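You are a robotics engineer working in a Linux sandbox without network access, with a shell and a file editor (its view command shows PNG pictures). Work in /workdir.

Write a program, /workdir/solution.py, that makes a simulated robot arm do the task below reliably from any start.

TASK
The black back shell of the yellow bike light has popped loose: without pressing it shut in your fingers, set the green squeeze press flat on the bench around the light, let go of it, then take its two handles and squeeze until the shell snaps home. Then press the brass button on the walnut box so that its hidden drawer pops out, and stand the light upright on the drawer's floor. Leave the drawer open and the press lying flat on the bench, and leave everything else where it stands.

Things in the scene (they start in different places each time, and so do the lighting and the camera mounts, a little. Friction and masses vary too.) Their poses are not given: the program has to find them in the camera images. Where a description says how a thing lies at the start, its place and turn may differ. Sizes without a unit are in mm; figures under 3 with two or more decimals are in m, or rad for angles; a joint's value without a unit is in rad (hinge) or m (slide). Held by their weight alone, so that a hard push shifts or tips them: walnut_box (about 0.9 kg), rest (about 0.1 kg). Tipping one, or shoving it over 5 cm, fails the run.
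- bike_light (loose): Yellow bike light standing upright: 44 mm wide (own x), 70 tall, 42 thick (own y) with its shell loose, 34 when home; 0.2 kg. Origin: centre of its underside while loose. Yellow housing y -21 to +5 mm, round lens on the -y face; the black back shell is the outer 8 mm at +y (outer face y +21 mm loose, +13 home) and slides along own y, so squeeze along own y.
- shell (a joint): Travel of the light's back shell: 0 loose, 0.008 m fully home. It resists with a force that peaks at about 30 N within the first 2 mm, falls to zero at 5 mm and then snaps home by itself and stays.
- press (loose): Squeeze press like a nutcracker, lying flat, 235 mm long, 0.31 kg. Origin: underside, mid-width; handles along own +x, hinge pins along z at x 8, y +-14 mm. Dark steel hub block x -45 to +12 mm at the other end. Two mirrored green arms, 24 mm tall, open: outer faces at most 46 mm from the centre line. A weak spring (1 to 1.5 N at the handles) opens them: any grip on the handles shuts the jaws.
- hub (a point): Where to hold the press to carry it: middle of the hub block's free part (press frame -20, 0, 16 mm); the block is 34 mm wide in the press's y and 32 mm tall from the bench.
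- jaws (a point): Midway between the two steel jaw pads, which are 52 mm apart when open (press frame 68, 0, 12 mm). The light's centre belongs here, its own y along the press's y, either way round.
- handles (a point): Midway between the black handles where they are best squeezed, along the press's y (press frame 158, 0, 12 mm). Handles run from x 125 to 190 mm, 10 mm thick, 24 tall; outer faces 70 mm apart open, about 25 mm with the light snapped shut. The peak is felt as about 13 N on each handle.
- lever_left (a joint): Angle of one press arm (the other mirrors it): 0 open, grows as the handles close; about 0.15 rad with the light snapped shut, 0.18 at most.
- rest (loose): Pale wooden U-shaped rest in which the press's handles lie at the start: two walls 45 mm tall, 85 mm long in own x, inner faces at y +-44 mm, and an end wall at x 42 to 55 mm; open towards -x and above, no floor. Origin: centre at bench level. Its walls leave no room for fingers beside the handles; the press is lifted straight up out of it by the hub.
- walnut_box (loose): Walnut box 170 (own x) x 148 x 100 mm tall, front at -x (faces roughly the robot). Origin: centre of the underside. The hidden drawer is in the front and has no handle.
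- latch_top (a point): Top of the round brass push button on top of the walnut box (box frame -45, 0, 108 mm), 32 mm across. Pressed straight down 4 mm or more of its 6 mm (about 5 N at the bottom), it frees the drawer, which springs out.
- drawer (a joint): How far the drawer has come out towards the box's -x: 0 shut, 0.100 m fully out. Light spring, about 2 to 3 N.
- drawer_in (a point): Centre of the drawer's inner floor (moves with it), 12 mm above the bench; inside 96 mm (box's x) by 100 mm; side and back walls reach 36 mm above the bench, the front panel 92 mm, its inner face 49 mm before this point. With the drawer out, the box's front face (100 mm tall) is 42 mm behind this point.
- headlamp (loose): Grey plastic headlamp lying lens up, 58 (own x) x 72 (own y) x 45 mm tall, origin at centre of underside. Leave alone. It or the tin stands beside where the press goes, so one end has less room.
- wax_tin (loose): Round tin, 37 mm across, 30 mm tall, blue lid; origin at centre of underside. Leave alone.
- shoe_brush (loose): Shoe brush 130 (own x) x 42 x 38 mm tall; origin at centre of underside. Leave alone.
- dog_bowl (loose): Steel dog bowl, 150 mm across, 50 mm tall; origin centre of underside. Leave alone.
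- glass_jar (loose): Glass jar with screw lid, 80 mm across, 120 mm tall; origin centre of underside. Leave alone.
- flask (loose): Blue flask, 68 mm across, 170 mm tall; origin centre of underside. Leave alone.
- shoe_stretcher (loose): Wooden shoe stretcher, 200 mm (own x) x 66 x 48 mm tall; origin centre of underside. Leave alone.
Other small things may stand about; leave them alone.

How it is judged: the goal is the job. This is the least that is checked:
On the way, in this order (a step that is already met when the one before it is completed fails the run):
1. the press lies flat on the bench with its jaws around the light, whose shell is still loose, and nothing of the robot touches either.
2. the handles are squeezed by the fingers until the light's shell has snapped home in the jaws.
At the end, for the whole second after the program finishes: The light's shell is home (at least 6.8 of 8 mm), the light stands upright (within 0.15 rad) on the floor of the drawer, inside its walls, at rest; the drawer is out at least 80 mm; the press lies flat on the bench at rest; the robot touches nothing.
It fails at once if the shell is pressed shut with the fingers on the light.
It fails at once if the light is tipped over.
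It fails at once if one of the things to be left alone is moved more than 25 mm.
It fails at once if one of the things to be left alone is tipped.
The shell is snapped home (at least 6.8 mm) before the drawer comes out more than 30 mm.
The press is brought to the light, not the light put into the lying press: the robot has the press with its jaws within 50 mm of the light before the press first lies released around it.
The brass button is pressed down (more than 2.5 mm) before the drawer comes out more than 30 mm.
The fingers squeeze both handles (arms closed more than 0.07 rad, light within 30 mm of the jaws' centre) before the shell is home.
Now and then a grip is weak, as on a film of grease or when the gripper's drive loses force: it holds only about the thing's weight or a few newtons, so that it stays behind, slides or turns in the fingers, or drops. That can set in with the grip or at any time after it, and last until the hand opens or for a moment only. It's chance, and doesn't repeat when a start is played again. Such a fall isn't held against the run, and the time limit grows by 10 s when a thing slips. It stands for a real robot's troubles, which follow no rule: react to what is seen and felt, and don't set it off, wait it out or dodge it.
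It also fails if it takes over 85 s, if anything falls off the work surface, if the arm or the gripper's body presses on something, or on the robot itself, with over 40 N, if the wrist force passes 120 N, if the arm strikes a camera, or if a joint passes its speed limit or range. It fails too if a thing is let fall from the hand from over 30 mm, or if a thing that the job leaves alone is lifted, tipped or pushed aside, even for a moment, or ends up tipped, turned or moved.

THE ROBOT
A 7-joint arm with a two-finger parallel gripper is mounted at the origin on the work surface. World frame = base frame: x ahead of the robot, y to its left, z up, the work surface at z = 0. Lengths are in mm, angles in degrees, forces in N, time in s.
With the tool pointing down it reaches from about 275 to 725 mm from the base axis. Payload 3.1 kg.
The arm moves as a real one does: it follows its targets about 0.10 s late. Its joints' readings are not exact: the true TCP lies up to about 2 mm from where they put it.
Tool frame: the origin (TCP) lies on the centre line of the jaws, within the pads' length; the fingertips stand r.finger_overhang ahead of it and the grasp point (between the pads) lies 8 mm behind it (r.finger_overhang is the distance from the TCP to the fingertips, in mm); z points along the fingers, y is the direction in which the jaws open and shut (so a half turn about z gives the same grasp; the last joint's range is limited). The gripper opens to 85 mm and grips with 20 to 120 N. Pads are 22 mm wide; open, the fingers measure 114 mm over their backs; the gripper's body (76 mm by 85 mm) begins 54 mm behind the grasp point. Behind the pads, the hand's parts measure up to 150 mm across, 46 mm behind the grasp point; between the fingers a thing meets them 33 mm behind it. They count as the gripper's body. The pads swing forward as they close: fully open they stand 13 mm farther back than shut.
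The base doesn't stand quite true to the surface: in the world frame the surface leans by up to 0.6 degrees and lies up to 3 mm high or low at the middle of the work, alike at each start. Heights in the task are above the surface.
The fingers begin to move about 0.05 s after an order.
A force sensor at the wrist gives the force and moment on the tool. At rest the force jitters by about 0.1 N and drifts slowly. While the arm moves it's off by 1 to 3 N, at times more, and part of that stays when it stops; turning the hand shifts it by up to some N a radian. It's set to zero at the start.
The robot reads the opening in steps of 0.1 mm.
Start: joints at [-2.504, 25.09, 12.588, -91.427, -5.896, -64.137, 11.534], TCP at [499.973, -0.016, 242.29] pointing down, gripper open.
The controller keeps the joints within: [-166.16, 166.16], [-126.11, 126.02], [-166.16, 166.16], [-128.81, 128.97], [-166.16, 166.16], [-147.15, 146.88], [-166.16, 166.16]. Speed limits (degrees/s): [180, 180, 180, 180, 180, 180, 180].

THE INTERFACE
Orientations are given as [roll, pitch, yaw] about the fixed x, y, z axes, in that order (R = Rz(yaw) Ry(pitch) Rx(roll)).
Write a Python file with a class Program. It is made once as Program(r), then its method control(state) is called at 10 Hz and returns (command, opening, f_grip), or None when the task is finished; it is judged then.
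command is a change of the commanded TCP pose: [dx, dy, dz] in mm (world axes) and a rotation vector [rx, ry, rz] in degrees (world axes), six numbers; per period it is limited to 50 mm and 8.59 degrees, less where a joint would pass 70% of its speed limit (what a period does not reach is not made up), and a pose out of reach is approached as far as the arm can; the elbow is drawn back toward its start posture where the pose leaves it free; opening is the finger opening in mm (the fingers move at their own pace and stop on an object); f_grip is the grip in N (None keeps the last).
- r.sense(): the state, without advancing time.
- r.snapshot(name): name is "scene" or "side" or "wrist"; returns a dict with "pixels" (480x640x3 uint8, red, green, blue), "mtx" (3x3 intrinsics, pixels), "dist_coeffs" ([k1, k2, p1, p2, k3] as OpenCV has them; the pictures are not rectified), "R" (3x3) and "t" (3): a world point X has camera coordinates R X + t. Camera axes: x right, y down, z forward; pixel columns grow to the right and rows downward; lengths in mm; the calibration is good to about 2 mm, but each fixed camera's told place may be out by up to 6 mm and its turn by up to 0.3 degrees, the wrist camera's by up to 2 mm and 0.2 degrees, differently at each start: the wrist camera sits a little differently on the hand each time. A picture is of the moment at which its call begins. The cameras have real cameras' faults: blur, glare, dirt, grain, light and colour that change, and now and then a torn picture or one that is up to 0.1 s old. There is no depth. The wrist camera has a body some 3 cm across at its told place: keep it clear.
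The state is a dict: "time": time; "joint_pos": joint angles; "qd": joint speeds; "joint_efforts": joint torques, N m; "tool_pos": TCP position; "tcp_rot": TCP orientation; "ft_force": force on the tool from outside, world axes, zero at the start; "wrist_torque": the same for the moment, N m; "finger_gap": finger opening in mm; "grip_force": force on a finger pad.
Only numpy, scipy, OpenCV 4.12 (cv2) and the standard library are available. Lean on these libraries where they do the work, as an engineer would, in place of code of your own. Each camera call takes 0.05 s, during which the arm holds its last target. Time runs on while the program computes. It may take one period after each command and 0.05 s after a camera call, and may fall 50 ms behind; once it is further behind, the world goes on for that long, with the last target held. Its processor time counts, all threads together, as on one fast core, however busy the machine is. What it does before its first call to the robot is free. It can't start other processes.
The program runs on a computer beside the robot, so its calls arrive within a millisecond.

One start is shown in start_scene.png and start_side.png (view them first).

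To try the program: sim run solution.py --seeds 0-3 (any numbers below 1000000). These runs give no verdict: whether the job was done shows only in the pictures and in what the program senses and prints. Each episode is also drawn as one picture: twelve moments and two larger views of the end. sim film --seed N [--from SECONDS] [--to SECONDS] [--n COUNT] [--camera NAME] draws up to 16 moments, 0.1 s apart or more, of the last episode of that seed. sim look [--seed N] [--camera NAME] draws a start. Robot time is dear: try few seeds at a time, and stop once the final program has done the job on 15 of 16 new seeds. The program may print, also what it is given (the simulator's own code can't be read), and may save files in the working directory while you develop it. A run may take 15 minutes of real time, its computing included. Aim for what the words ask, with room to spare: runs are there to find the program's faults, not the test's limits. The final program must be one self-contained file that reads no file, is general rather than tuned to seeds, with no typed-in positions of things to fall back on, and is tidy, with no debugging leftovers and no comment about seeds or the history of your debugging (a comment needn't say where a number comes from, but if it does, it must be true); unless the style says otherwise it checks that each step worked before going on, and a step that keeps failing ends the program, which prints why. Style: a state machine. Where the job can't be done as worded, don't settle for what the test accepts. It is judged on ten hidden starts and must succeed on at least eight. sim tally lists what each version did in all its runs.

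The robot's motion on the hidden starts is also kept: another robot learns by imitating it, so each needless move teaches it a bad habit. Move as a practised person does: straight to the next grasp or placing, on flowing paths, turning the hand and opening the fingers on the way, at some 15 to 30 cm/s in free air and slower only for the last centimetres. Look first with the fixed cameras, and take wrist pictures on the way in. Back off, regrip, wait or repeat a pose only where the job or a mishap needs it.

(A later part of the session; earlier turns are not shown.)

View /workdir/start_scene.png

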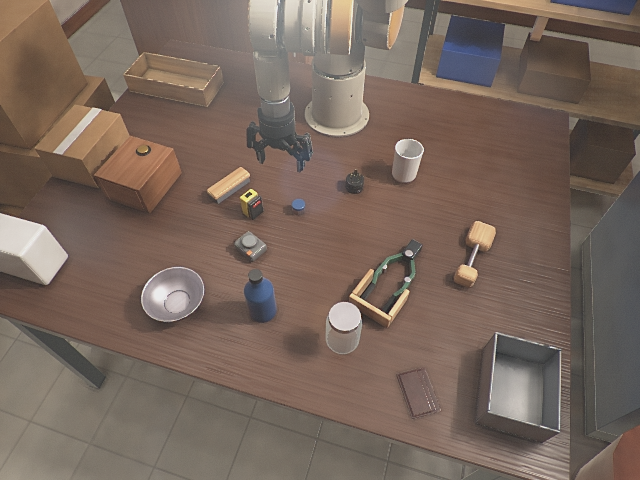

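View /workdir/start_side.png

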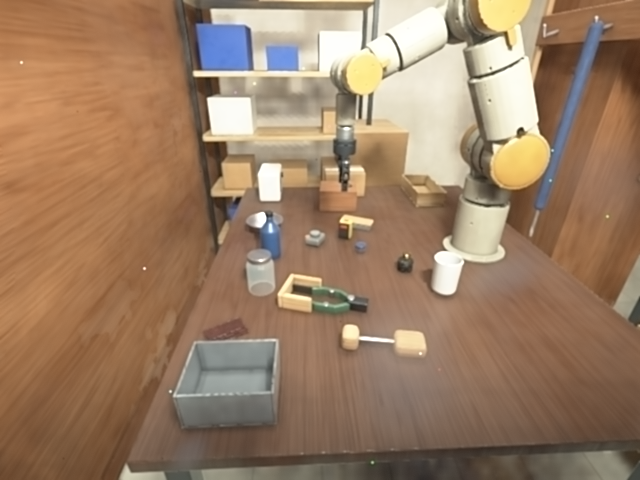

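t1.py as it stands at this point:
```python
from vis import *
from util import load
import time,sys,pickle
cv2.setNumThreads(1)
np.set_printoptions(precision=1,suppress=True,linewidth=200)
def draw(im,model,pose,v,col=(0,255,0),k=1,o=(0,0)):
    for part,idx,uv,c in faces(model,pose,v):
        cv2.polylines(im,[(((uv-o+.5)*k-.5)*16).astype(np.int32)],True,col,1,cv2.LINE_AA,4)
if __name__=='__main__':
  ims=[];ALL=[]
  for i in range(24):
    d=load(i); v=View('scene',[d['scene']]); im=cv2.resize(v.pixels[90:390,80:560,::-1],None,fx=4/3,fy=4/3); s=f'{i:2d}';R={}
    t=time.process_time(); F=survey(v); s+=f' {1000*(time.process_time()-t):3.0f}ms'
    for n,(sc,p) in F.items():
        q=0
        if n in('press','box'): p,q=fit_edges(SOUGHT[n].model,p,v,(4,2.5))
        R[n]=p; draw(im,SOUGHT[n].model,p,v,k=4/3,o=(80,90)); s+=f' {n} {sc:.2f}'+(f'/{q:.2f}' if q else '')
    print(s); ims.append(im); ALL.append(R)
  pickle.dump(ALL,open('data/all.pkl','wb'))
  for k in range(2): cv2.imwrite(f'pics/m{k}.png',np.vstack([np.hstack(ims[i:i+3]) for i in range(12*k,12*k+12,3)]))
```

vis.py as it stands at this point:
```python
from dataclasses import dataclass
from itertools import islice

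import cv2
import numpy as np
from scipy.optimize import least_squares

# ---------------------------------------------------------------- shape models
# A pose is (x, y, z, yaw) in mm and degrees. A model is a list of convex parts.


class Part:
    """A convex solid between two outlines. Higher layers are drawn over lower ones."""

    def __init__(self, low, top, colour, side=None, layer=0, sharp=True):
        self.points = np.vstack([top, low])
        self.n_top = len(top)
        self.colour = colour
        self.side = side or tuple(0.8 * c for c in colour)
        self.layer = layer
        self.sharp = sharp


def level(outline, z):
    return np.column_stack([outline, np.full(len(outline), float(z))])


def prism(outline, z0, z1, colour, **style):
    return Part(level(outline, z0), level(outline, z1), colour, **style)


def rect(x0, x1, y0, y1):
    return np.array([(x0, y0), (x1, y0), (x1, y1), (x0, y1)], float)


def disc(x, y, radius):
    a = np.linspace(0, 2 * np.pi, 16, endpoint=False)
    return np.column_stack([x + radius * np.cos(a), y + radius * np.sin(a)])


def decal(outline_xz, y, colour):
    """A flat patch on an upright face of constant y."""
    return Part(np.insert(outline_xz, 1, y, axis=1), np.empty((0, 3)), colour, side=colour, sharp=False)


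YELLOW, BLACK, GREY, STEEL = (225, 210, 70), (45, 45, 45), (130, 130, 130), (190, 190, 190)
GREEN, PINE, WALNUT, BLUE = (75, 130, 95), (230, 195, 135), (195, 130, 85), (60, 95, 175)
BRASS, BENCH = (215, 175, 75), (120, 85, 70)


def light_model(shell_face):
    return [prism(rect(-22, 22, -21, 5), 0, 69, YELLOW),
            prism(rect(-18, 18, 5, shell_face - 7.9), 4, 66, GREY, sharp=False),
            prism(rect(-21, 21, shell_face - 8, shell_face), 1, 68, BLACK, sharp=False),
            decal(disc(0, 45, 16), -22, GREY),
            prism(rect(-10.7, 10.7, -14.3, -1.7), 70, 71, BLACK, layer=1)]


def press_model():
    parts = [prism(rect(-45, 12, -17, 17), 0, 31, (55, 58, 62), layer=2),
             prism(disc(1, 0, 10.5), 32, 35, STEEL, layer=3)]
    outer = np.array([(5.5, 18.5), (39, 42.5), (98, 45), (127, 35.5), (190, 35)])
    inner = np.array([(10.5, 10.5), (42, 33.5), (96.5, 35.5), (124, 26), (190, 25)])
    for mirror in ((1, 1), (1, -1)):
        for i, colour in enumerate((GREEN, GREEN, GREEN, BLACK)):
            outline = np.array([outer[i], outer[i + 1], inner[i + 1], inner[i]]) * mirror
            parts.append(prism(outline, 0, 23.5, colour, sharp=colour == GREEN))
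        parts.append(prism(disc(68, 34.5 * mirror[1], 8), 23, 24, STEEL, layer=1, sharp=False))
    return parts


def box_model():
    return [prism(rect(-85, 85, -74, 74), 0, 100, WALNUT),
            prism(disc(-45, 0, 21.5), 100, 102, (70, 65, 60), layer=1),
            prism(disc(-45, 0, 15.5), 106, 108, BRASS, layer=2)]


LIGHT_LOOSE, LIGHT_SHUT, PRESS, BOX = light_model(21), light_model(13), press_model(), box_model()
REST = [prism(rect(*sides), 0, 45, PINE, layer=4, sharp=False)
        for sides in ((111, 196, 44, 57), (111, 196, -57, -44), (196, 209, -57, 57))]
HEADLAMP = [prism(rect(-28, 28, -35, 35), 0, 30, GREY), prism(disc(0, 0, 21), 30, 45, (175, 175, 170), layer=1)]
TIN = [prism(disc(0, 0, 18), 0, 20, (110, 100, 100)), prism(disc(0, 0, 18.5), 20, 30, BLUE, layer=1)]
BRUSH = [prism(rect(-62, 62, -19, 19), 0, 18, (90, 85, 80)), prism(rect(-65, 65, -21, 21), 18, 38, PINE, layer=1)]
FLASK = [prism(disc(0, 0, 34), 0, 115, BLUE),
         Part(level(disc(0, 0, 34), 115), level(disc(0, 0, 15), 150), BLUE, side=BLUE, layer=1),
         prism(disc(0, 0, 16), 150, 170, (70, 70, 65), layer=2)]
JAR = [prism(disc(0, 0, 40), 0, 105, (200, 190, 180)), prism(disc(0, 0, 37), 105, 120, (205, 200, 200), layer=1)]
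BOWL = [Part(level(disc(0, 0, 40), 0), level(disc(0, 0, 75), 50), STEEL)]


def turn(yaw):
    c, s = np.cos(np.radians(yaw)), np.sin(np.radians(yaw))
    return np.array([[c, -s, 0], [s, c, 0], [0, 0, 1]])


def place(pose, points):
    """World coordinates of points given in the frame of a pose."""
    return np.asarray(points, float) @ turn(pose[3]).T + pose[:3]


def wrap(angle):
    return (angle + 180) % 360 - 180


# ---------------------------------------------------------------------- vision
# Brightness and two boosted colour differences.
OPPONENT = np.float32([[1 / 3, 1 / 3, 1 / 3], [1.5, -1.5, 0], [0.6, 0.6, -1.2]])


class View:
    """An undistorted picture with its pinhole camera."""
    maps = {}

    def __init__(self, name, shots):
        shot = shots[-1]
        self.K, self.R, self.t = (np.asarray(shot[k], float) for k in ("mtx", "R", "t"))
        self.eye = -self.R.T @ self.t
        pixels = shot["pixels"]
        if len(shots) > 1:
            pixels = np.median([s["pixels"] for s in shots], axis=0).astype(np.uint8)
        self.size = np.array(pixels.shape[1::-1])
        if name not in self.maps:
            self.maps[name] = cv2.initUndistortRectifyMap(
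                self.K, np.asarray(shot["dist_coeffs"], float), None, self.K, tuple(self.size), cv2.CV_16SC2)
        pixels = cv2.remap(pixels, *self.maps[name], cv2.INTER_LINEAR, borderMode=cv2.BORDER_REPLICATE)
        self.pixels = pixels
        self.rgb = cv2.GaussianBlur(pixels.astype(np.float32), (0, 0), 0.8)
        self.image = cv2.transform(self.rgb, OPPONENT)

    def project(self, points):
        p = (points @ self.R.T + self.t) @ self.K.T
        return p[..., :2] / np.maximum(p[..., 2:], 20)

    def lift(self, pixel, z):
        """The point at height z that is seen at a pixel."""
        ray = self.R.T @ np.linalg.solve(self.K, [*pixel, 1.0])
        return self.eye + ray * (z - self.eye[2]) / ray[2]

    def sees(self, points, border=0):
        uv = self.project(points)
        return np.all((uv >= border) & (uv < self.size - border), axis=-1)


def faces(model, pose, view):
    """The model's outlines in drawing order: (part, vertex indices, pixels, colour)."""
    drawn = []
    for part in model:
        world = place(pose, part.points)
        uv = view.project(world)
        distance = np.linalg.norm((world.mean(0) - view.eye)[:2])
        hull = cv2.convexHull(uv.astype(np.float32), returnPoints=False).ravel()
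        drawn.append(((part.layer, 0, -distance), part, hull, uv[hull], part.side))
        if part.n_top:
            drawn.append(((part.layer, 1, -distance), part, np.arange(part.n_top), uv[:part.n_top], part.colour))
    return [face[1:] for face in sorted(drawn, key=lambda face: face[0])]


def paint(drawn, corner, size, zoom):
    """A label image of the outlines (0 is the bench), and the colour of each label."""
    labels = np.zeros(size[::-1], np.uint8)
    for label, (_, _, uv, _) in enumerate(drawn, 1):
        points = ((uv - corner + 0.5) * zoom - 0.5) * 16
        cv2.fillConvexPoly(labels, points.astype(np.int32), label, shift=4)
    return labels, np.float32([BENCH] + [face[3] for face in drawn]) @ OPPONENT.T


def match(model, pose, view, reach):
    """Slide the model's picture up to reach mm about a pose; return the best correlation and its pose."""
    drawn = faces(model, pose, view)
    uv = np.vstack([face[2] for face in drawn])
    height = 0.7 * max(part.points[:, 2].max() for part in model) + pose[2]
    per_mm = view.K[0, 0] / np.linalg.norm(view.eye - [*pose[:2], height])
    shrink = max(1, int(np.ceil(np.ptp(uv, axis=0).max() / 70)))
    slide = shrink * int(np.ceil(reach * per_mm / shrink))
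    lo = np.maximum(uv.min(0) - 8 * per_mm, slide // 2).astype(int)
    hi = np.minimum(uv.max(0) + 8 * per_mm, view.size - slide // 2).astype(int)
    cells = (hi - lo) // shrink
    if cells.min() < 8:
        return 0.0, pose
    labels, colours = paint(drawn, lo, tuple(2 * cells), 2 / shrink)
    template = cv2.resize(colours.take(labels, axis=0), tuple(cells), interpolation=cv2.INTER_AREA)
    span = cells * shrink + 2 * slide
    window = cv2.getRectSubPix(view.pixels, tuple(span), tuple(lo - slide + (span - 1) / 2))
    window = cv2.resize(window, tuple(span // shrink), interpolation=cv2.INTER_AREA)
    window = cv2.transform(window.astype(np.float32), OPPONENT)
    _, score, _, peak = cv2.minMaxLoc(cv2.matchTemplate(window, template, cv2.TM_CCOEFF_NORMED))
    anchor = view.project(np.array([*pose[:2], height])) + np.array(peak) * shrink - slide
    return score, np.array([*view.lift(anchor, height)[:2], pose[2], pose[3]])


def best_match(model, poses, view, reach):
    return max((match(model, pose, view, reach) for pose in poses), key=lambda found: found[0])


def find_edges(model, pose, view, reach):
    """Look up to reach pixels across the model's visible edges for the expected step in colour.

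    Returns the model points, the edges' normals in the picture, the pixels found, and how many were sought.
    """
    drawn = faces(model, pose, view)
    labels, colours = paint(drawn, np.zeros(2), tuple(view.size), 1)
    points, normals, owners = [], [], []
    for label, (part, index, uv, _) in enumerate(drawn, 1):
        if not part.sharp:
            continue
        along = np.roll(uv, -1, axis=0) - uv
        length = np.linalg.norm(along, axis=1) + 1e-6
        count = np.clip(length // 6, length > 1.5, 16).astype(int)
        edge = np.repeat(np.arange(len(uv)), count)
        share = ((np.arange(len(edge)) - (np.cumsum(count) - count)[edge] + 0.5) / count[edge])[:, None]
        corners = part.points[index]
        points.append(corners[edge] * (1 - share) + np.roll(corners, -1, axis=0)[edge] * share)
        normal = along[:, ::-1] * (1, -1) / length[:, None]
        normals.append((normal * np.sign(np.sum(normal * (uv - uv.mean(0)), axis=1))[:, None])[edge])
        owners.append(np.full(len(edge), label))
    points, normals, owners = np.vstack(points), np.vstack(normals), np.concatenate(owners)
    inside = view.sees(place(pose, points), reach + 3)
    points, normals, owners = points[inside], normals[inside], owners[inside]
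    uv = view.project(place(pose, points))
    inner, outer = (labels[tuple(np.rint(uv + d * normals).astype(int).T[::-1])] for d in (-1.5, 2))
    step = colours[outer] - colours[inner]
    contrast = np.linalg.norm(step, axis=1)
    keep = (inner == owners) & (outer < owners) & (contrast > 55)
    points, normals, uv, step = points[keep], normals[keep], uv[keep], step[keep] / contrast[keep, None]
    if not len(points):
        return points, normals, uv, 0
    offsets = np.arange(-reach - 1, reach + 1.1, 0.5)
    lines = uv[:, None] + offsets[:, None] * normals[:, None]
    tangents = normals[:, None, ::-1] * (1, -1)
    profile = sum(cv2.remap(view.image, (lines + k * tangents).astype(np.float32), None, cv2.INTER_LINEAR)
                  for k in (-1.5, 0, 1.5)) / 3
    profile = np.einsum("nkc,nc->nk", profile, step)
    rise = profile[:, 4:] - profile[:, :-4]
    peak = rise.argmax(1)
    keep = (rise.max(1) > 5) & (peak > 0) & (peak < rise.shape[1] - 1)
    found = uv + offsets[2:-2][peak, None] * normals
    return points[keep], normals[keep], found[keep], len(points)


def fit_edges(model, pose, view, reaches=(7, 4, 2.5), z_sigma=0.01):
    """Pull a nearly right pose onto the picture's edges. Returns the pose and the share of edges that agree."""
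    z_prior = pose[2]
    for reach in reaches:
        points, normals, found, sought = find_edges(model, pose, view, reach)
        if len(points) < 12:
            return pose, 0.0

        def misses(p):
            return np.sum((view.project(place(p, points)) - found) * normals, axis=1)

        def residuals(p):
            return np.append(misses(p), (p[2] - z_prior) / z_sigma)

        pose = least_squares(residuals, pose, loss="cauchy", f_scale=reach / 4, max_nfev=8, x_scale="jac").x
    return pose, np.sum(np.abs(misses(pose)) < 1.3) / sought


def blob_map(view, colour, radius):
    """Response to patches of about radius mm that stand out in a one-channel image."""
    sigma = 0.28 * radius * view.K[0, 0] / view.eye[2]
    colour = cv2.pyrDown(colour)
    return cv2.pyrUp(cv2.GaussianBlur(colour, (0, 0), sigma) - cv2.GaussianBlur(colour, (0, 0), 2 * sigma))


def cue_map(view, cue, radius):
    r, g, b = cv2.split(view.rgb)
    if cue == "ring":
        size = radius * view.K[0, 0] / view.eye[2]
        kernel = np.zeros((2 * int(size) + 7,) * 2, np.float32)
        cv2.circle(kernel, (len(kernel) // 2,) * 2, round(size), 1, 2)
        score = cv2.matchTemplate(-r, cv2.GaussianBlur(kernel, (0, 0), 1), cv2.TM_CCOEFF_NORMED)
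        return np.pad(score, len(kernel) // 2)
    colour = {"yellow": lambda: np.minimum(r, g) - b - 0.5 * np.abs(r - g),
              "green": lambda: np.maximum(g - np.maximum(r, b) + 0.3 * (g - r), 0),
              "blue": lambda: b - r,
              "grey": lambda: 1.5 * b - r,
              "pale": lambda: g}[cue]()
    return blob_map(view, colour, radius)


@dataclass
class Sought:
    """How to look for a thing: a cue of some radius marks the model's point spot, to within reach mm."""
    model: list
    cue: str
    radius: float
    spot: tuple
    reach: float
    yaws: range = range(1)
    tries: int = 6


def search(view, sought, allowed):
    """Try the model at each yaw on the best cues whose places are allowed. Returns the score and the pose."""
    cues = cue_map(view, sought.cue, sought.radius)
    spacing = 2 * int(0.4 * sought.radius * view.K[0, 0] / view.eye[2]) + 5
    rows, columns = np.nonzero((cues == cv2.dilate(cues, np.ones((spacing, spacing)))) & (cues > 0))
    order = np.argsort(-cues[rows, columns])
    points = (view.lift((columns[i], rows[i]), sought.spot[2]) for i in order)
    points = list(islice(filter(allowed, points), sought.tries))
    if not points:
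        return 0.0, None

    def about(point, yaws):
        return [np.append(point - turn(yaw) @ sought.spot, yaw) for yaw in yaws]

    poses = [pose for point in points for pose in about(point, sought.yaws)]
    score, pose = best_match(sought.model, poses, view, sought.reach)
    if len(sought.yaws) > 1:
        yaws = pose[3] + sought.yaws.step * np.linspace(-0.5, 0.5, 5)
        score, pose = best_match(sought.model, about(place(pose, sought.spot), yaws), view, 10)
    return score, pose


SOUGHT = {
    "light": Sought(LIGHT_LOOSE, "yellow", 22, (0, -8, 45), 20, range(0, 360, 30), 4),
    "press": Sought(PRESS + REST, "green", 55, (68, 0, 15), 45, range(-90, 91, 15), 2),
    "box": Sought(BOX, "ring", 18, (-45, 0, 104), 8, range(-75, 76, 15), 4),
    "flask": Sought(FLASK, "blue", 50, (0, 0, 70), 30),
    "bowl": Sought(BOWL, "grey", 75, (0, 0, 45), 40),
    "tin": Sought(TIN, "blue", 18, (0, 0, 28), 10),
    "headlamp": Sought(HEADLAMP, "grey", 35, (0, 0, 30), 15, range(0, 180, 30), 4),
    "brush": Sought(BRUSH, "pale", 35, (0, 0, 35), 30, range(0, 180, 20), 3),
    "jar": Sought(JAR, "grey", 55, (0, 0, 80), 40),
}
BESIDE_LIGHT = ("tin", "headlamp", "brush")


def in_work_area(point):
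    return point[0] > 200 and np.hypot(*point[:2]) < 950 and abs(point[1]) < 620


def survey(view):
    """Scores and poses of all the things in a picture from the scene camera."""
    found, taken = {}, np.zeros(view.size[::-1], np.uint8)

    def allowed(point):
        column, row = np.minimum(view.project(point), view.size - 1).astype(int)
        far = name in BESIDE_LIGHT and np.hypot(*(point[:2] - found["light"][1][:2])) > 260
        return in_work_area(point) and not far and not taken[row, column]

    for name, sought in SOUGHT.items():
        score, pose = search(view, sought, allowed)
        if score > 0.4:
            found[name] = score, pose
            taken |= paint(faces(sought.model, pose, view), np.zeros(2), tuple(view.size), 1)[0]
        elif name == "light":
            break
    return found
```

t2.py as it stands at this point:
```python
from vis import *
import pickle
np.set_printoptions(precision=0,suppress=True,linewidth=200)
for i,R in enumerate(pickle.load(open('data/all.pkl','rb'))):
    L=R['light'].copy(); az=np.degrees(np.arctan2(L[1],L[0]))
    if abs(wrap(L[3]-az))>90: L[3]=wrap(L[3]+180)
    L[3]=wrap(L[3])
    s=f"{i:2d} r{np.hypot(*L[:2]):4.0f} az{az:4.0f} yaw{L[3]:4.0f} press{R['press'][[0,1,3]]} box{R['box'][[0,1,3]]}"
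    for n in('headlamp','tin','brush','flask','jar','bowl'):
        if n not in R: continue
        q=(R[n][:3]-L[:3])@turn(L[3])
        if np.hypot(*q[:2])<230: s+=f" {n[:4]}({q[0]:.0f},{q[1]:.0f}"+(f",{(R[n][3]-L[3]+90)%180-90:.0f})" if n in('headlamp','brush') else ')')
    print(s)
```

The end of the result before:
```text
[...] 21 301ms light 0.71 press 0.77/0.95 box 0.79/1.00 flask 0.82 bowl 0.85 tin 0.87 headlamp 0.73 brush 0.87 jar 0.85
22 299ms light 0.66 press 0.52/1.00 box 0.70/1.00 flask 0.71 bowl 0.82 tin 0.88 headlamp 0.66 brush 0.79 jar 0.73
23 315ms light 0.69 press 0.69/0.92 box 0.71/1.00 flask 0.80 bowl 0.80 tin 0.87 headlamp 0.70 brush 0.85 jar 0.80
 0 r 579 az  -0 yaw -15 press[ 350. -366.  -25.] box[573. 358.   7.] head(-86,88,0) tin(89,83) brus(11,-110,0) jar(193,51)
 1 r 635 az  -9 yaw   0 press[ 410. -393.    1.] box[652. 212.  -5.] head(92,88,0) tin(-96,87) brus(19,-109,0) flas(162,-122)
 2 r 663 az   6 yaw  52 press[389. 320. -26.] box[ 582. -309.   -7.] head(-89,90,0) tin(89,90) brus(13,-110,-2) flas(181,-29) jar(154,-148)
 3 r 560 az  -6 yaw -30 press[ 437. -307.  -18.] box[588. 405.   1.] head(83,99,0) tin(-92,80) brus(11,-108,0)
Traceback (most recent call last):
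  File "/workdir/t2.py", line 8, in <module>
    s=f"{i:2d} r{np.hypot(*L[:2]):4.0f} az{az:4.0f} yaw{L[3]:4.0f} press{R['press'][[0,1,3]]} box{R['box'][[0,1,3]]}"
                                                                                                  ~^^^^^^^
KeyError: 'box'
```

```bash
cd /workdir; cat > t3.py <<'E'
from t1 import *
ims=[]
for i,(u,w) in {4:(135,182),6:(202,180),8:(181,174),11:(139,169),20:(139,195),15:(138,167),0:(421,240),17:(155,191)}.items():
    v=View('scene',[load(i)['scene']]); c=cue_map(v,'ring',18); print(i,c[w-4:w+5,u-4:u+5].max(),np.sort(c[c==cv2.dilate(c,np.ones((11,11)))])[::-1][:8].round(2).tolist(),18*v.K[0,0]/v.eye[2])
    ims.append(cv2.resize(v.pixels[w-18:w+18,u-18:u+18,::-1],None,fx=6,fy=6,interpolation=0))
cv2.imwrite('pics/a.png',np.hstack(ims))
E
python3 t3.py
```

View /workdir/pics/a.png

```text
4 0.37991595 [0.5099999904632568, 0.5, 0.47999998927116394, 0.4399999976158142, 0.4399999976158142, 0.41999998688697815, 0.41999998688697815, 0.4000000059604645] 8.077537945854909
6 0.28968024 [0.5400000214576721, 0.4399999976158142, 0.4399999976158142, 0.4399999976158142, 0.4399999976158142, 0.41999998688697815, 0.4099999964237213, 0.4099999964237213] 8.030763113584149
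8 0.40117922 [0.46000000834465027, 0.44999998807907104, 0.44999998807907104, 0.44999998807907104, 0.4399999976158142, 0.4300000071525574, 0.41999998688697815, 0.41999998688697815] 8.2868182717359
11 0.34595087 [0.49000000953674316, 0.49000000953674316, 0.49000000953674316, 0.4699999988079071, 0.4699999988079071, 0.4300000071525574, 0.4300000071525574, 0.4300000071525574] 8.089683331187263
20 0.4441892 [0.46000000834465027, 0.46000000834465027, 0.44999998807907104, 0.44999998807907104, 0.4399999976158142, 0.4000000059604645, 0.4000000059604645, 0.4000000059604645] 7.968619763124816
15 0.4486488 [0.5799999833106995, 0.5400000214576721, 0.5199999809265137, 0.46000000834465027, 0.44999998807907104, 0.41999998688697815, 0.41999998688697815, 0.41999998688697815] 8.19609612013406
0 0.7823708 [0.7799999713897705, 0.6499999761581421, 0.49000000953674316, 0.4699999988079071, 0.44999998807907104, 0.4399999976158142, 0.4300000071525574, 0.41999998688697815] 8.276829845996813
17 0.48896688 [0.5, 0.49000000953674316, 0.44999998807907104, 0.4399999976158142, 0.4399999976158142, 0.4399999976158142, 0.4300000071525574, 0.4300000071525574] 8.088853306709161
```

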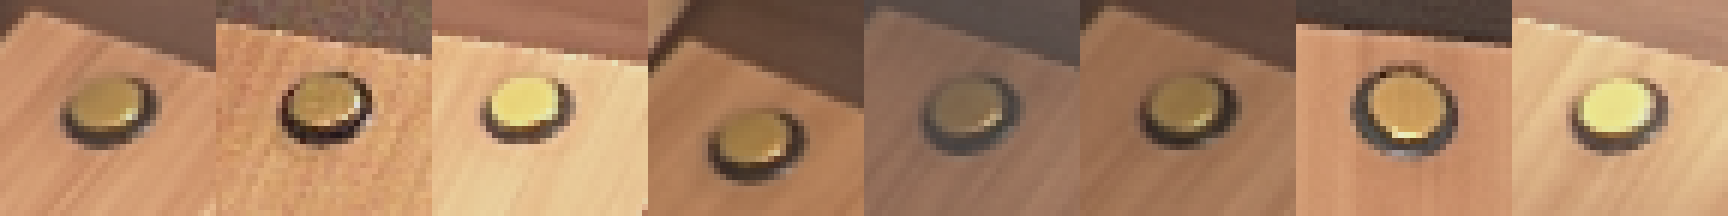

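```bash
cd /workdir; python3 - <<'E'
s=open('vis.py').read()
a=s.index('def blob_map'); b=s.index('@dataclass')
s=s[:a]+'''CUES = {"yellow": lambda r, g, b: np.minimum(r, g) - b - 0.5 * np.abs(r - g),
        "green": lambda r, g, b: np.maximum(g - np.maximum(r, b) + 0.3 * (g - r), 0),
        "orange": lambda r, g, b: r - 0.7 * b,
        "blue": lambda r, g, b: b - r,
        "grey": lambda r, g, b: 1.5 * b - r,
        "pale": lambda r, g, b: g}


def cue_map(view, cue, radius):
    """Response to patches of about radius mm that stand out by a colour."""
    sigma = 0.28 * radius * view.K[0, 0] / view.eye[2]
    colour = cv2.pyrDown(CUES[cue](*cv2.split(view.rgb)))
    return cv2.pyrUp(cv2.GaussianBlur(colour, (0, 0), sigma) - cv2.GaussianBlur(colour, (0, 0), 2 * sigma))


'''+s[b:]
s=s.replace('Sought(BOX, "ring", 18, (-45, 0, 104), 8, range(-75, 76, 15), 4)','Sought(BOX, "orange", 90, (0, 0, 85), 50, range(-60, 61, 12), 4)')
open('vis.py','w').write(s)
E
OMP_NUM_THREADS=1 python3 t1.py | cut -c1-60; python3 t2.py
```

```text
 0 340ms light 0.74 press 0.79/0.96 box 0.79/1.00 flask 0.85
 1 305ms light 0.64 press 0.72/0.95 box 0.73/1.00 flask 0.81
 2 308ms light 0.70 press 0.65/0.88 box 0.77/1.00 flask 0.79
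 3 297ms light 0.64 press 0.76/1.00 box 0.69/1.00 flask 0.79
 4 292ms light 0.75 press 0.54/0.94 box 0.72/1.00 flask 0.84
 5 291ms light 0.74 press 0.75/0.94 box 0.78/1.00 flask 0.80
 6 299ms light 0.68 press 0.60/0.94 box 0.77/1.00 flask 0.82
 7 307ms light 0.70 press 0.78/0.86 box 0.82/1.00 flask 0.87
 8 295ms light 0.70 press 0.71/0.87 box 0.52/1.00 flask 0.78
 9 293ms light 0.67 press 0.78/0.96 box 0.77/0.98 flask 0.84
10 319ms light 0.74 press 0.74/0.88 box 0.85/1.00 flask 0.83
11 300ms light 0.75 press 0.73/0.90 box 0.69/1.00 flask 0.79
12 327ms light 0.74 press 0.80/0.95 box 0.85/1.00 flask 0.81
13 302ms light 0.69 press 0.76/0.87 box 0.84/1.00 flask 0.86
14 326ms light 0.73 press 0.78/0.83 box 0.78/1.00 flask 0.83
15 310ms light 0.74 press 0.66/0.85 box 0.76/1.00 flask 0.86
16 334ms light 0.76 press 0.81/0.94 box 0.88/1.00 flask 0.80
17 299ms light 0.65 press 0.69/0.80 box 0.54/1.00 flask 0.80
18 341ms light 0.78 press 0.79/0.96 box 0.86/1.00 flask 0.81
19 318ms light 0.68 press 0.72/0.96 box 0.75/1.00 flask 0.79
20 325ms light 0.58 press 0.73/0.88 box 0.81/1.00 flask 0.80
21 300ms light 0.71 press 0.77/0.95 box 0.79/1.00 flask 0.82
22 338ms light 0.66 press 0.52/1.00 box 0.70/1.00 flask 0.71
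23 312ms light 0.69 press 0.69/0.92 box 0.72/1.00 flask 0.80
 0 r 579 az  -0 yaw -15 press[ 350. -366.  -25.] box[573. 358.   7.] head(-86,88,0) tin(89,83) brus(11,-110,0) jar(193,51)
 1 r 635 az  -9 yaw   0 press[ 410. -393.    1.] box[652. 212.  -5.] head(92,88,0) tin(-96,87) brus(19,-109,0) flas(162,-122)
 2 r 663 az   6 yaw  52 press[389. 320. -26.] box[ 583. -309.   -7.] head(-89,90,0) tin(89,90) brus(13,-110,-2) flas(181,-29) jar(154,-148)
 3 r 560 az  -6 yaw -30 press[ 437. -307.  -18.] box[589. 405.   1.] head(83,99,0) tin(-92,80) brus(11,-108,0)
 4 r 514 az  -3 yaw   8 press[502. 329. -33.] box[ 563. -416.   -7.] head(92,-86,0) tin(-92,-91) brus(1,111,2)
 5 r 524 az  -5 yaw   8 press[ 455. -289.    6.] box[456. 226.  -3.] head(-89,-84,8) tin(87,-95) brus(-5,115,2)
 6 r 438 az   6 yaw   0 press[408. 265.   3.] box[ 532. -232.    3.] head(87,-90,8) tin(-94,-87) brus(0,115,-5)
 7 r 519 az   0 yaw -45 press[ 368. -264.   15.] box[598. 329.  -5.] head(85,97,0) tin(-102,80) brus(9,-111,5)
 8 r 470 az  -0 yaw  30 press[431. 368.  27.] box[ 509. -341.    4.] head(85,98,8) tin(-100,82) brus(-2,-112,5)
 9 r 480 az   0 yaw -22 press[ 351. -345.  -17.] box[503. 383.   5.] head(74,-97,-8) tin(-103,-70) brus(-3,117,-2)
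10 r 498 az   2 yaw  82 press[470. 327.  -6.] box[ 575. -340.   -6.] head(85,-94,0) tin(-98,-82) brus(15,112,-2)
11 r 494 az   1 yaw  15 press[350. 304.   5.] box[ 572. -426.   -8.] head(-91,92,8) tin(91,88) brus(2,-114,0)
12 r 689 az  -1 yaw  15 press[ 438. -258.   -1.] box[626. 359.   5.] head(-76,102,-8) tin(99,76) brus(6,-112,-10) flas(130,3) jar(19,-219)
13 r 428 az  -1 yaw -75 press[430. 257.  -2.] box[ 535. -292.    6.] head(-100,-80,15) tin(85,-94) brus(7,117,-5)
14 r 661 az  -1 yaw   0 press[ 383. -256.    7.] box[664. 283.   6.] head(-94,-86,0) tin(80,-94) brus(22,115,-5) flas(87,-182) bowl(174,-5)
15 r 557 az -13 yaw -30 press[505. 291. -24.] box[ 554. -411.   -8.] head(83,-90,0) tin(-92,-85) brus(-12,117,-5)
16 r 644 az   7 yaw  22 press[ 485. -307.   15.] box[546. 426.  -4.] head(92,-85,8) tin(-93,-85) brus(0,113,2) flas(202,84)
17 r 476 az   6 yaw   8 press[440. 357.   4.] box[ 586. -346.   -2.] head(91,86,-8) tin(-90,91) brus(5,-109,-2)
18 r 652 az  13 yaw   0 press[ 406. -345.  -14.] box[598. 396.  -7.] head(80,-93,0) tin(-101,-81) brus(26,110,0) jar(161,68)
19 r 620 az  10 yaw  -8 press[ 384. -404.  -25.] box[481. 466.  -7.] head(91,-89,15) tin(-91,-88) brus(-4,115,-2) jar(161,90)
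20 r 493 az   9 yaw -15 press[441. 448. -22.] box[ 615. -374.   -7.] head(90,89,8) tin(-88,87) brus(3,-107,0)
21 r 478 az   7 yaw  -8 press[ 359. -346.   -2.] box[567. 443.   0.] head(-98,-76,0) tin(73,-100) brus(4,113,-2)
22 r 591 az   6 yaw  22 press[ 501. -281.    8.] box[614. 372.   3.] head(88,-92,8) tin(-92,-83) brus(10,108,-2)
23 r 472 az   1 yaw  -8 press[339. 281. -19.] box[ 615. -253.   -7.] head(82,-94,-8) tin(-97,-80) brus(25,110,-2)
```

```bash
cd /workdir; sed -i 's/count = np.clip(length \/\/ 6, length > 1.5, 16)/count = np.clip(length \/\/ spacing, length > 1.5, 16)/; s/^    points, normals, owners = \[\], \[\], \[\]/    spacing = np.clip(np.ptp(np.vstack([face[2] for face in drawn]), axis=0).max() \/ 20, 1.5, 6)\n&/' vis.py
cat > t4.py <<'E'
from t1 import *
A=pickle.load(open('data/all.pkl','rb')); ims=[]
for i,R in enumerate(A):
    d=load(i); vs=View('scene',[d['scene']]); t=time.process_time(); v=View('wrist',[d['wrist']]); L=R['light']; t0=time.process_time()
    L2,q2=fit_edges(LIGHT_LOOSE,L,vs,(2.5,2))
    if not v.sees(place(L,[(0,-8,70)]),25)[0]: print(i,L,L2[3].round(1)); continue
    t1=time.process_time()
    sc,p=best_match(LIGHT_LOOSE,[L+[0,0,0,a] for a in(-10,0,10)],v,20); t2=time.process_time()
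    p,q=fit_edges(LIGHT_LOOSE,p,v); t3=time.process_time()
    pz,qz=fit_edges(LIGHT_LOOSE,p,v,(3,),10)
    print(i,p,'scene err',L-p,L2-p,f'{q2:.2f} | {sc:.2f} {q:.2f} z{pz[2]:.1f}',np.array([t0-t,t2-t1,t3-t2])*1000)
    c=v.project(p[:3]+[0,0,55]).astype(int); im=cv2.getRectSubPix(v.pixels,(141,141),tuple(c.astype(float)))[:,:,::-1]; im=cv2.resize(im,None,fx=2.5,fy=2.5); draw(im,LIGHT_LOOSE,p,v,(255,0,0),2.5,c-70); ims.append(im)
ims+=[ims[0]*0]*(-len(ims)%5)
cv2.imwrite('pics/a.png',np.vstack([np.hstack(ims[i:i+5]) for i in range(0,len(ims),5)]))
ims=[]
for i in (12,14):
    v=View('side',[load(i)['side']]); im=cv2.resize(v.pixels[170:320,200:420,::-1],None,fx=4,fy=4)
    for n in('light','flask','bowl','jar'): draw(im,SOUGHT[n].model,A[i][n],v,k=4,o=(200,170))
    ims.append(im)
cv2.imwrite('pics/b.png',np.hstack(ims))
E
OMP_NUM_THREADS=1 python3 t4.py
```

View /workdir/pics/a.png

View /workdir/pics/b.png

```text
0 [572.7  -2.2  -0.  -15.4] scene err [6.  1.5 0.  0.4] [5.7 0.3 0.  1. ] 0.97 | 0.83 0.88 z-6.9 [7.5 7.2 8.7]
1 [ 627.1 -100.4    0.     0. ] 2.4
2 [659.3  67.8   0.   52.5] 50.6
3 [554.7 -57.2  -0.  334.5] scene err [ 2.1 -1.2  0.  -4.5] [ 2.8 -0.9  0.  -0.5] 1.00 | 0.77 0.74 z-3.9 [4.2 6.3 8.9]
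4 [521.2 -21.3  -0.  189.2] scene err [-7.4 -2.3  0.  -1.7] [-6.  -2.5  0.  -0.2] 1.00 | 0.73 0.72 z-4.5 [3.2 5.4 9.1]
5 [524.8 -42.2  -0.  184.8] scene err [-2.6 -5.2  0.   2.7] [-2.9 -4.7  0.   1.7] 1.00 | 0.80 0.70 z-9.6 [3.3 5.3 9.9]
6 [430.1  48.4  -0.  178.3] scene err [ 5.2 -2.9  0.   1.7] [ 5.9 -1.8  0.   0.6] 0.95 | 0.67 0.79 z-2.9 [3.6 5.2 7.7]
7 [522.    3.4  -0.  320.1] scene err [-2.7  0.9  0.  -5.1] [-2.8  1.4  0.  -3.1] 1.00 | 0.74 0.92 z-7.3 [3.3 5.8 8.2]
8 [462.    2.9  -0.   35.4] scene err [ 7.8 -3.8  0.  -5.4] [ 8.8 -2.6  0.  -2.4] 1.00 | 0.72 0.92 z-5.8 [3.1 5.6 8.7]
9 [481.3   0.4  -0.  150.3] scene err [-1.6  1.9  0.   7.2] [-0.7  3.5  0.   2.1] 0.90 | 0.65 0.74 z-6.2 [4.5 5.4 8.2]
10 [493.6  12.9   0.  259.9] scene err [ 4.2  2.3 -0.   2.6] [ 5.6  1.  -0.  -1.3] 1.00 | 0.60 0.63 z3.7 [3.2 5.3 8.2]
11 [493.6  12.7  -0.   13.7] scene err [-0.2 -2.6  0.   1.3] [-2.9 -4.2  0.   1. ] 1.00 | 0.72 0.74 z-3.4 [3.2 5.4 7.9]
12 [688.9 -17.2   0.   15. ] 9.9
13 [430.8  -9.3  -0.  101.8] scene err [-2.5 -0.3  0.   3.2] [-0.8  1.3  0.   1.9] 0.92 | 0.73 0.84 z-6.1 [3.4 5.2 8.6]
14 [660.6 -17.    0.  180. ] 180.5
15 [ 541.  -128.9   -0.   148.1] scene err [ 1.1 -0.2  0.   1.9] [ 0.5  0.7  0.  -1.5] 0.93 | 0.69 0.82 z-6.3 [3.2 6.  8.6]
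16 [638.8  83.8   0.  202.5] 200.7
17 [465.8  50.4  -0.    6.5] scene err [ 7.4 -2.3  0.   1. ] [ 5.2 -1.9  0.   3. ] 0.98 | 0.77 0.78 z-6.7 [3.5 5.4 8.5]
18 [635.9 144.6   0.  180. ] 176.3
19 [614.4 110.   -0.  171.8] scene err [-4.5 -0.6  0.   0.7] [-3.1  0.3  0.   1.2] 0.97 | 0.77 0.81 z-6.6 [3.2 5.4 8.2]
20 [489.   77.7  -0.  344.8] scene err [-2.3  1.3  0.   0.2] [-1.1  0.1  0.   1.1] 0.95 | 0.73 0.76 z-7.0 [3.3 5.6 8. ]
21 [468.3  65.1  -0.  165.9] scene err [ 5.9 -4.6  0.   6.6] [ 3.9 -4.   0.   2.7] 1.00 | 0.76 0.77 z-8.8 [ 4.3  6.1 10.6]
22 [591.6  62.3  -0.  199.2] scene err [-4.3  3.2  0.   3.3] [-4.3  3.5  0.  -1.6] 1.00 | 0.79 0.73 z-8.3 [ 3.7  7.1 10.6]
23 [474.6   5.1   0.  167.8] scene err [-2.4  1.8 -0.   4.7] [-0.7  1.7 -0.   3.1] 1.00 | 0.50 0.68 z1.8 [ 5.5  6.2 11.6]
```

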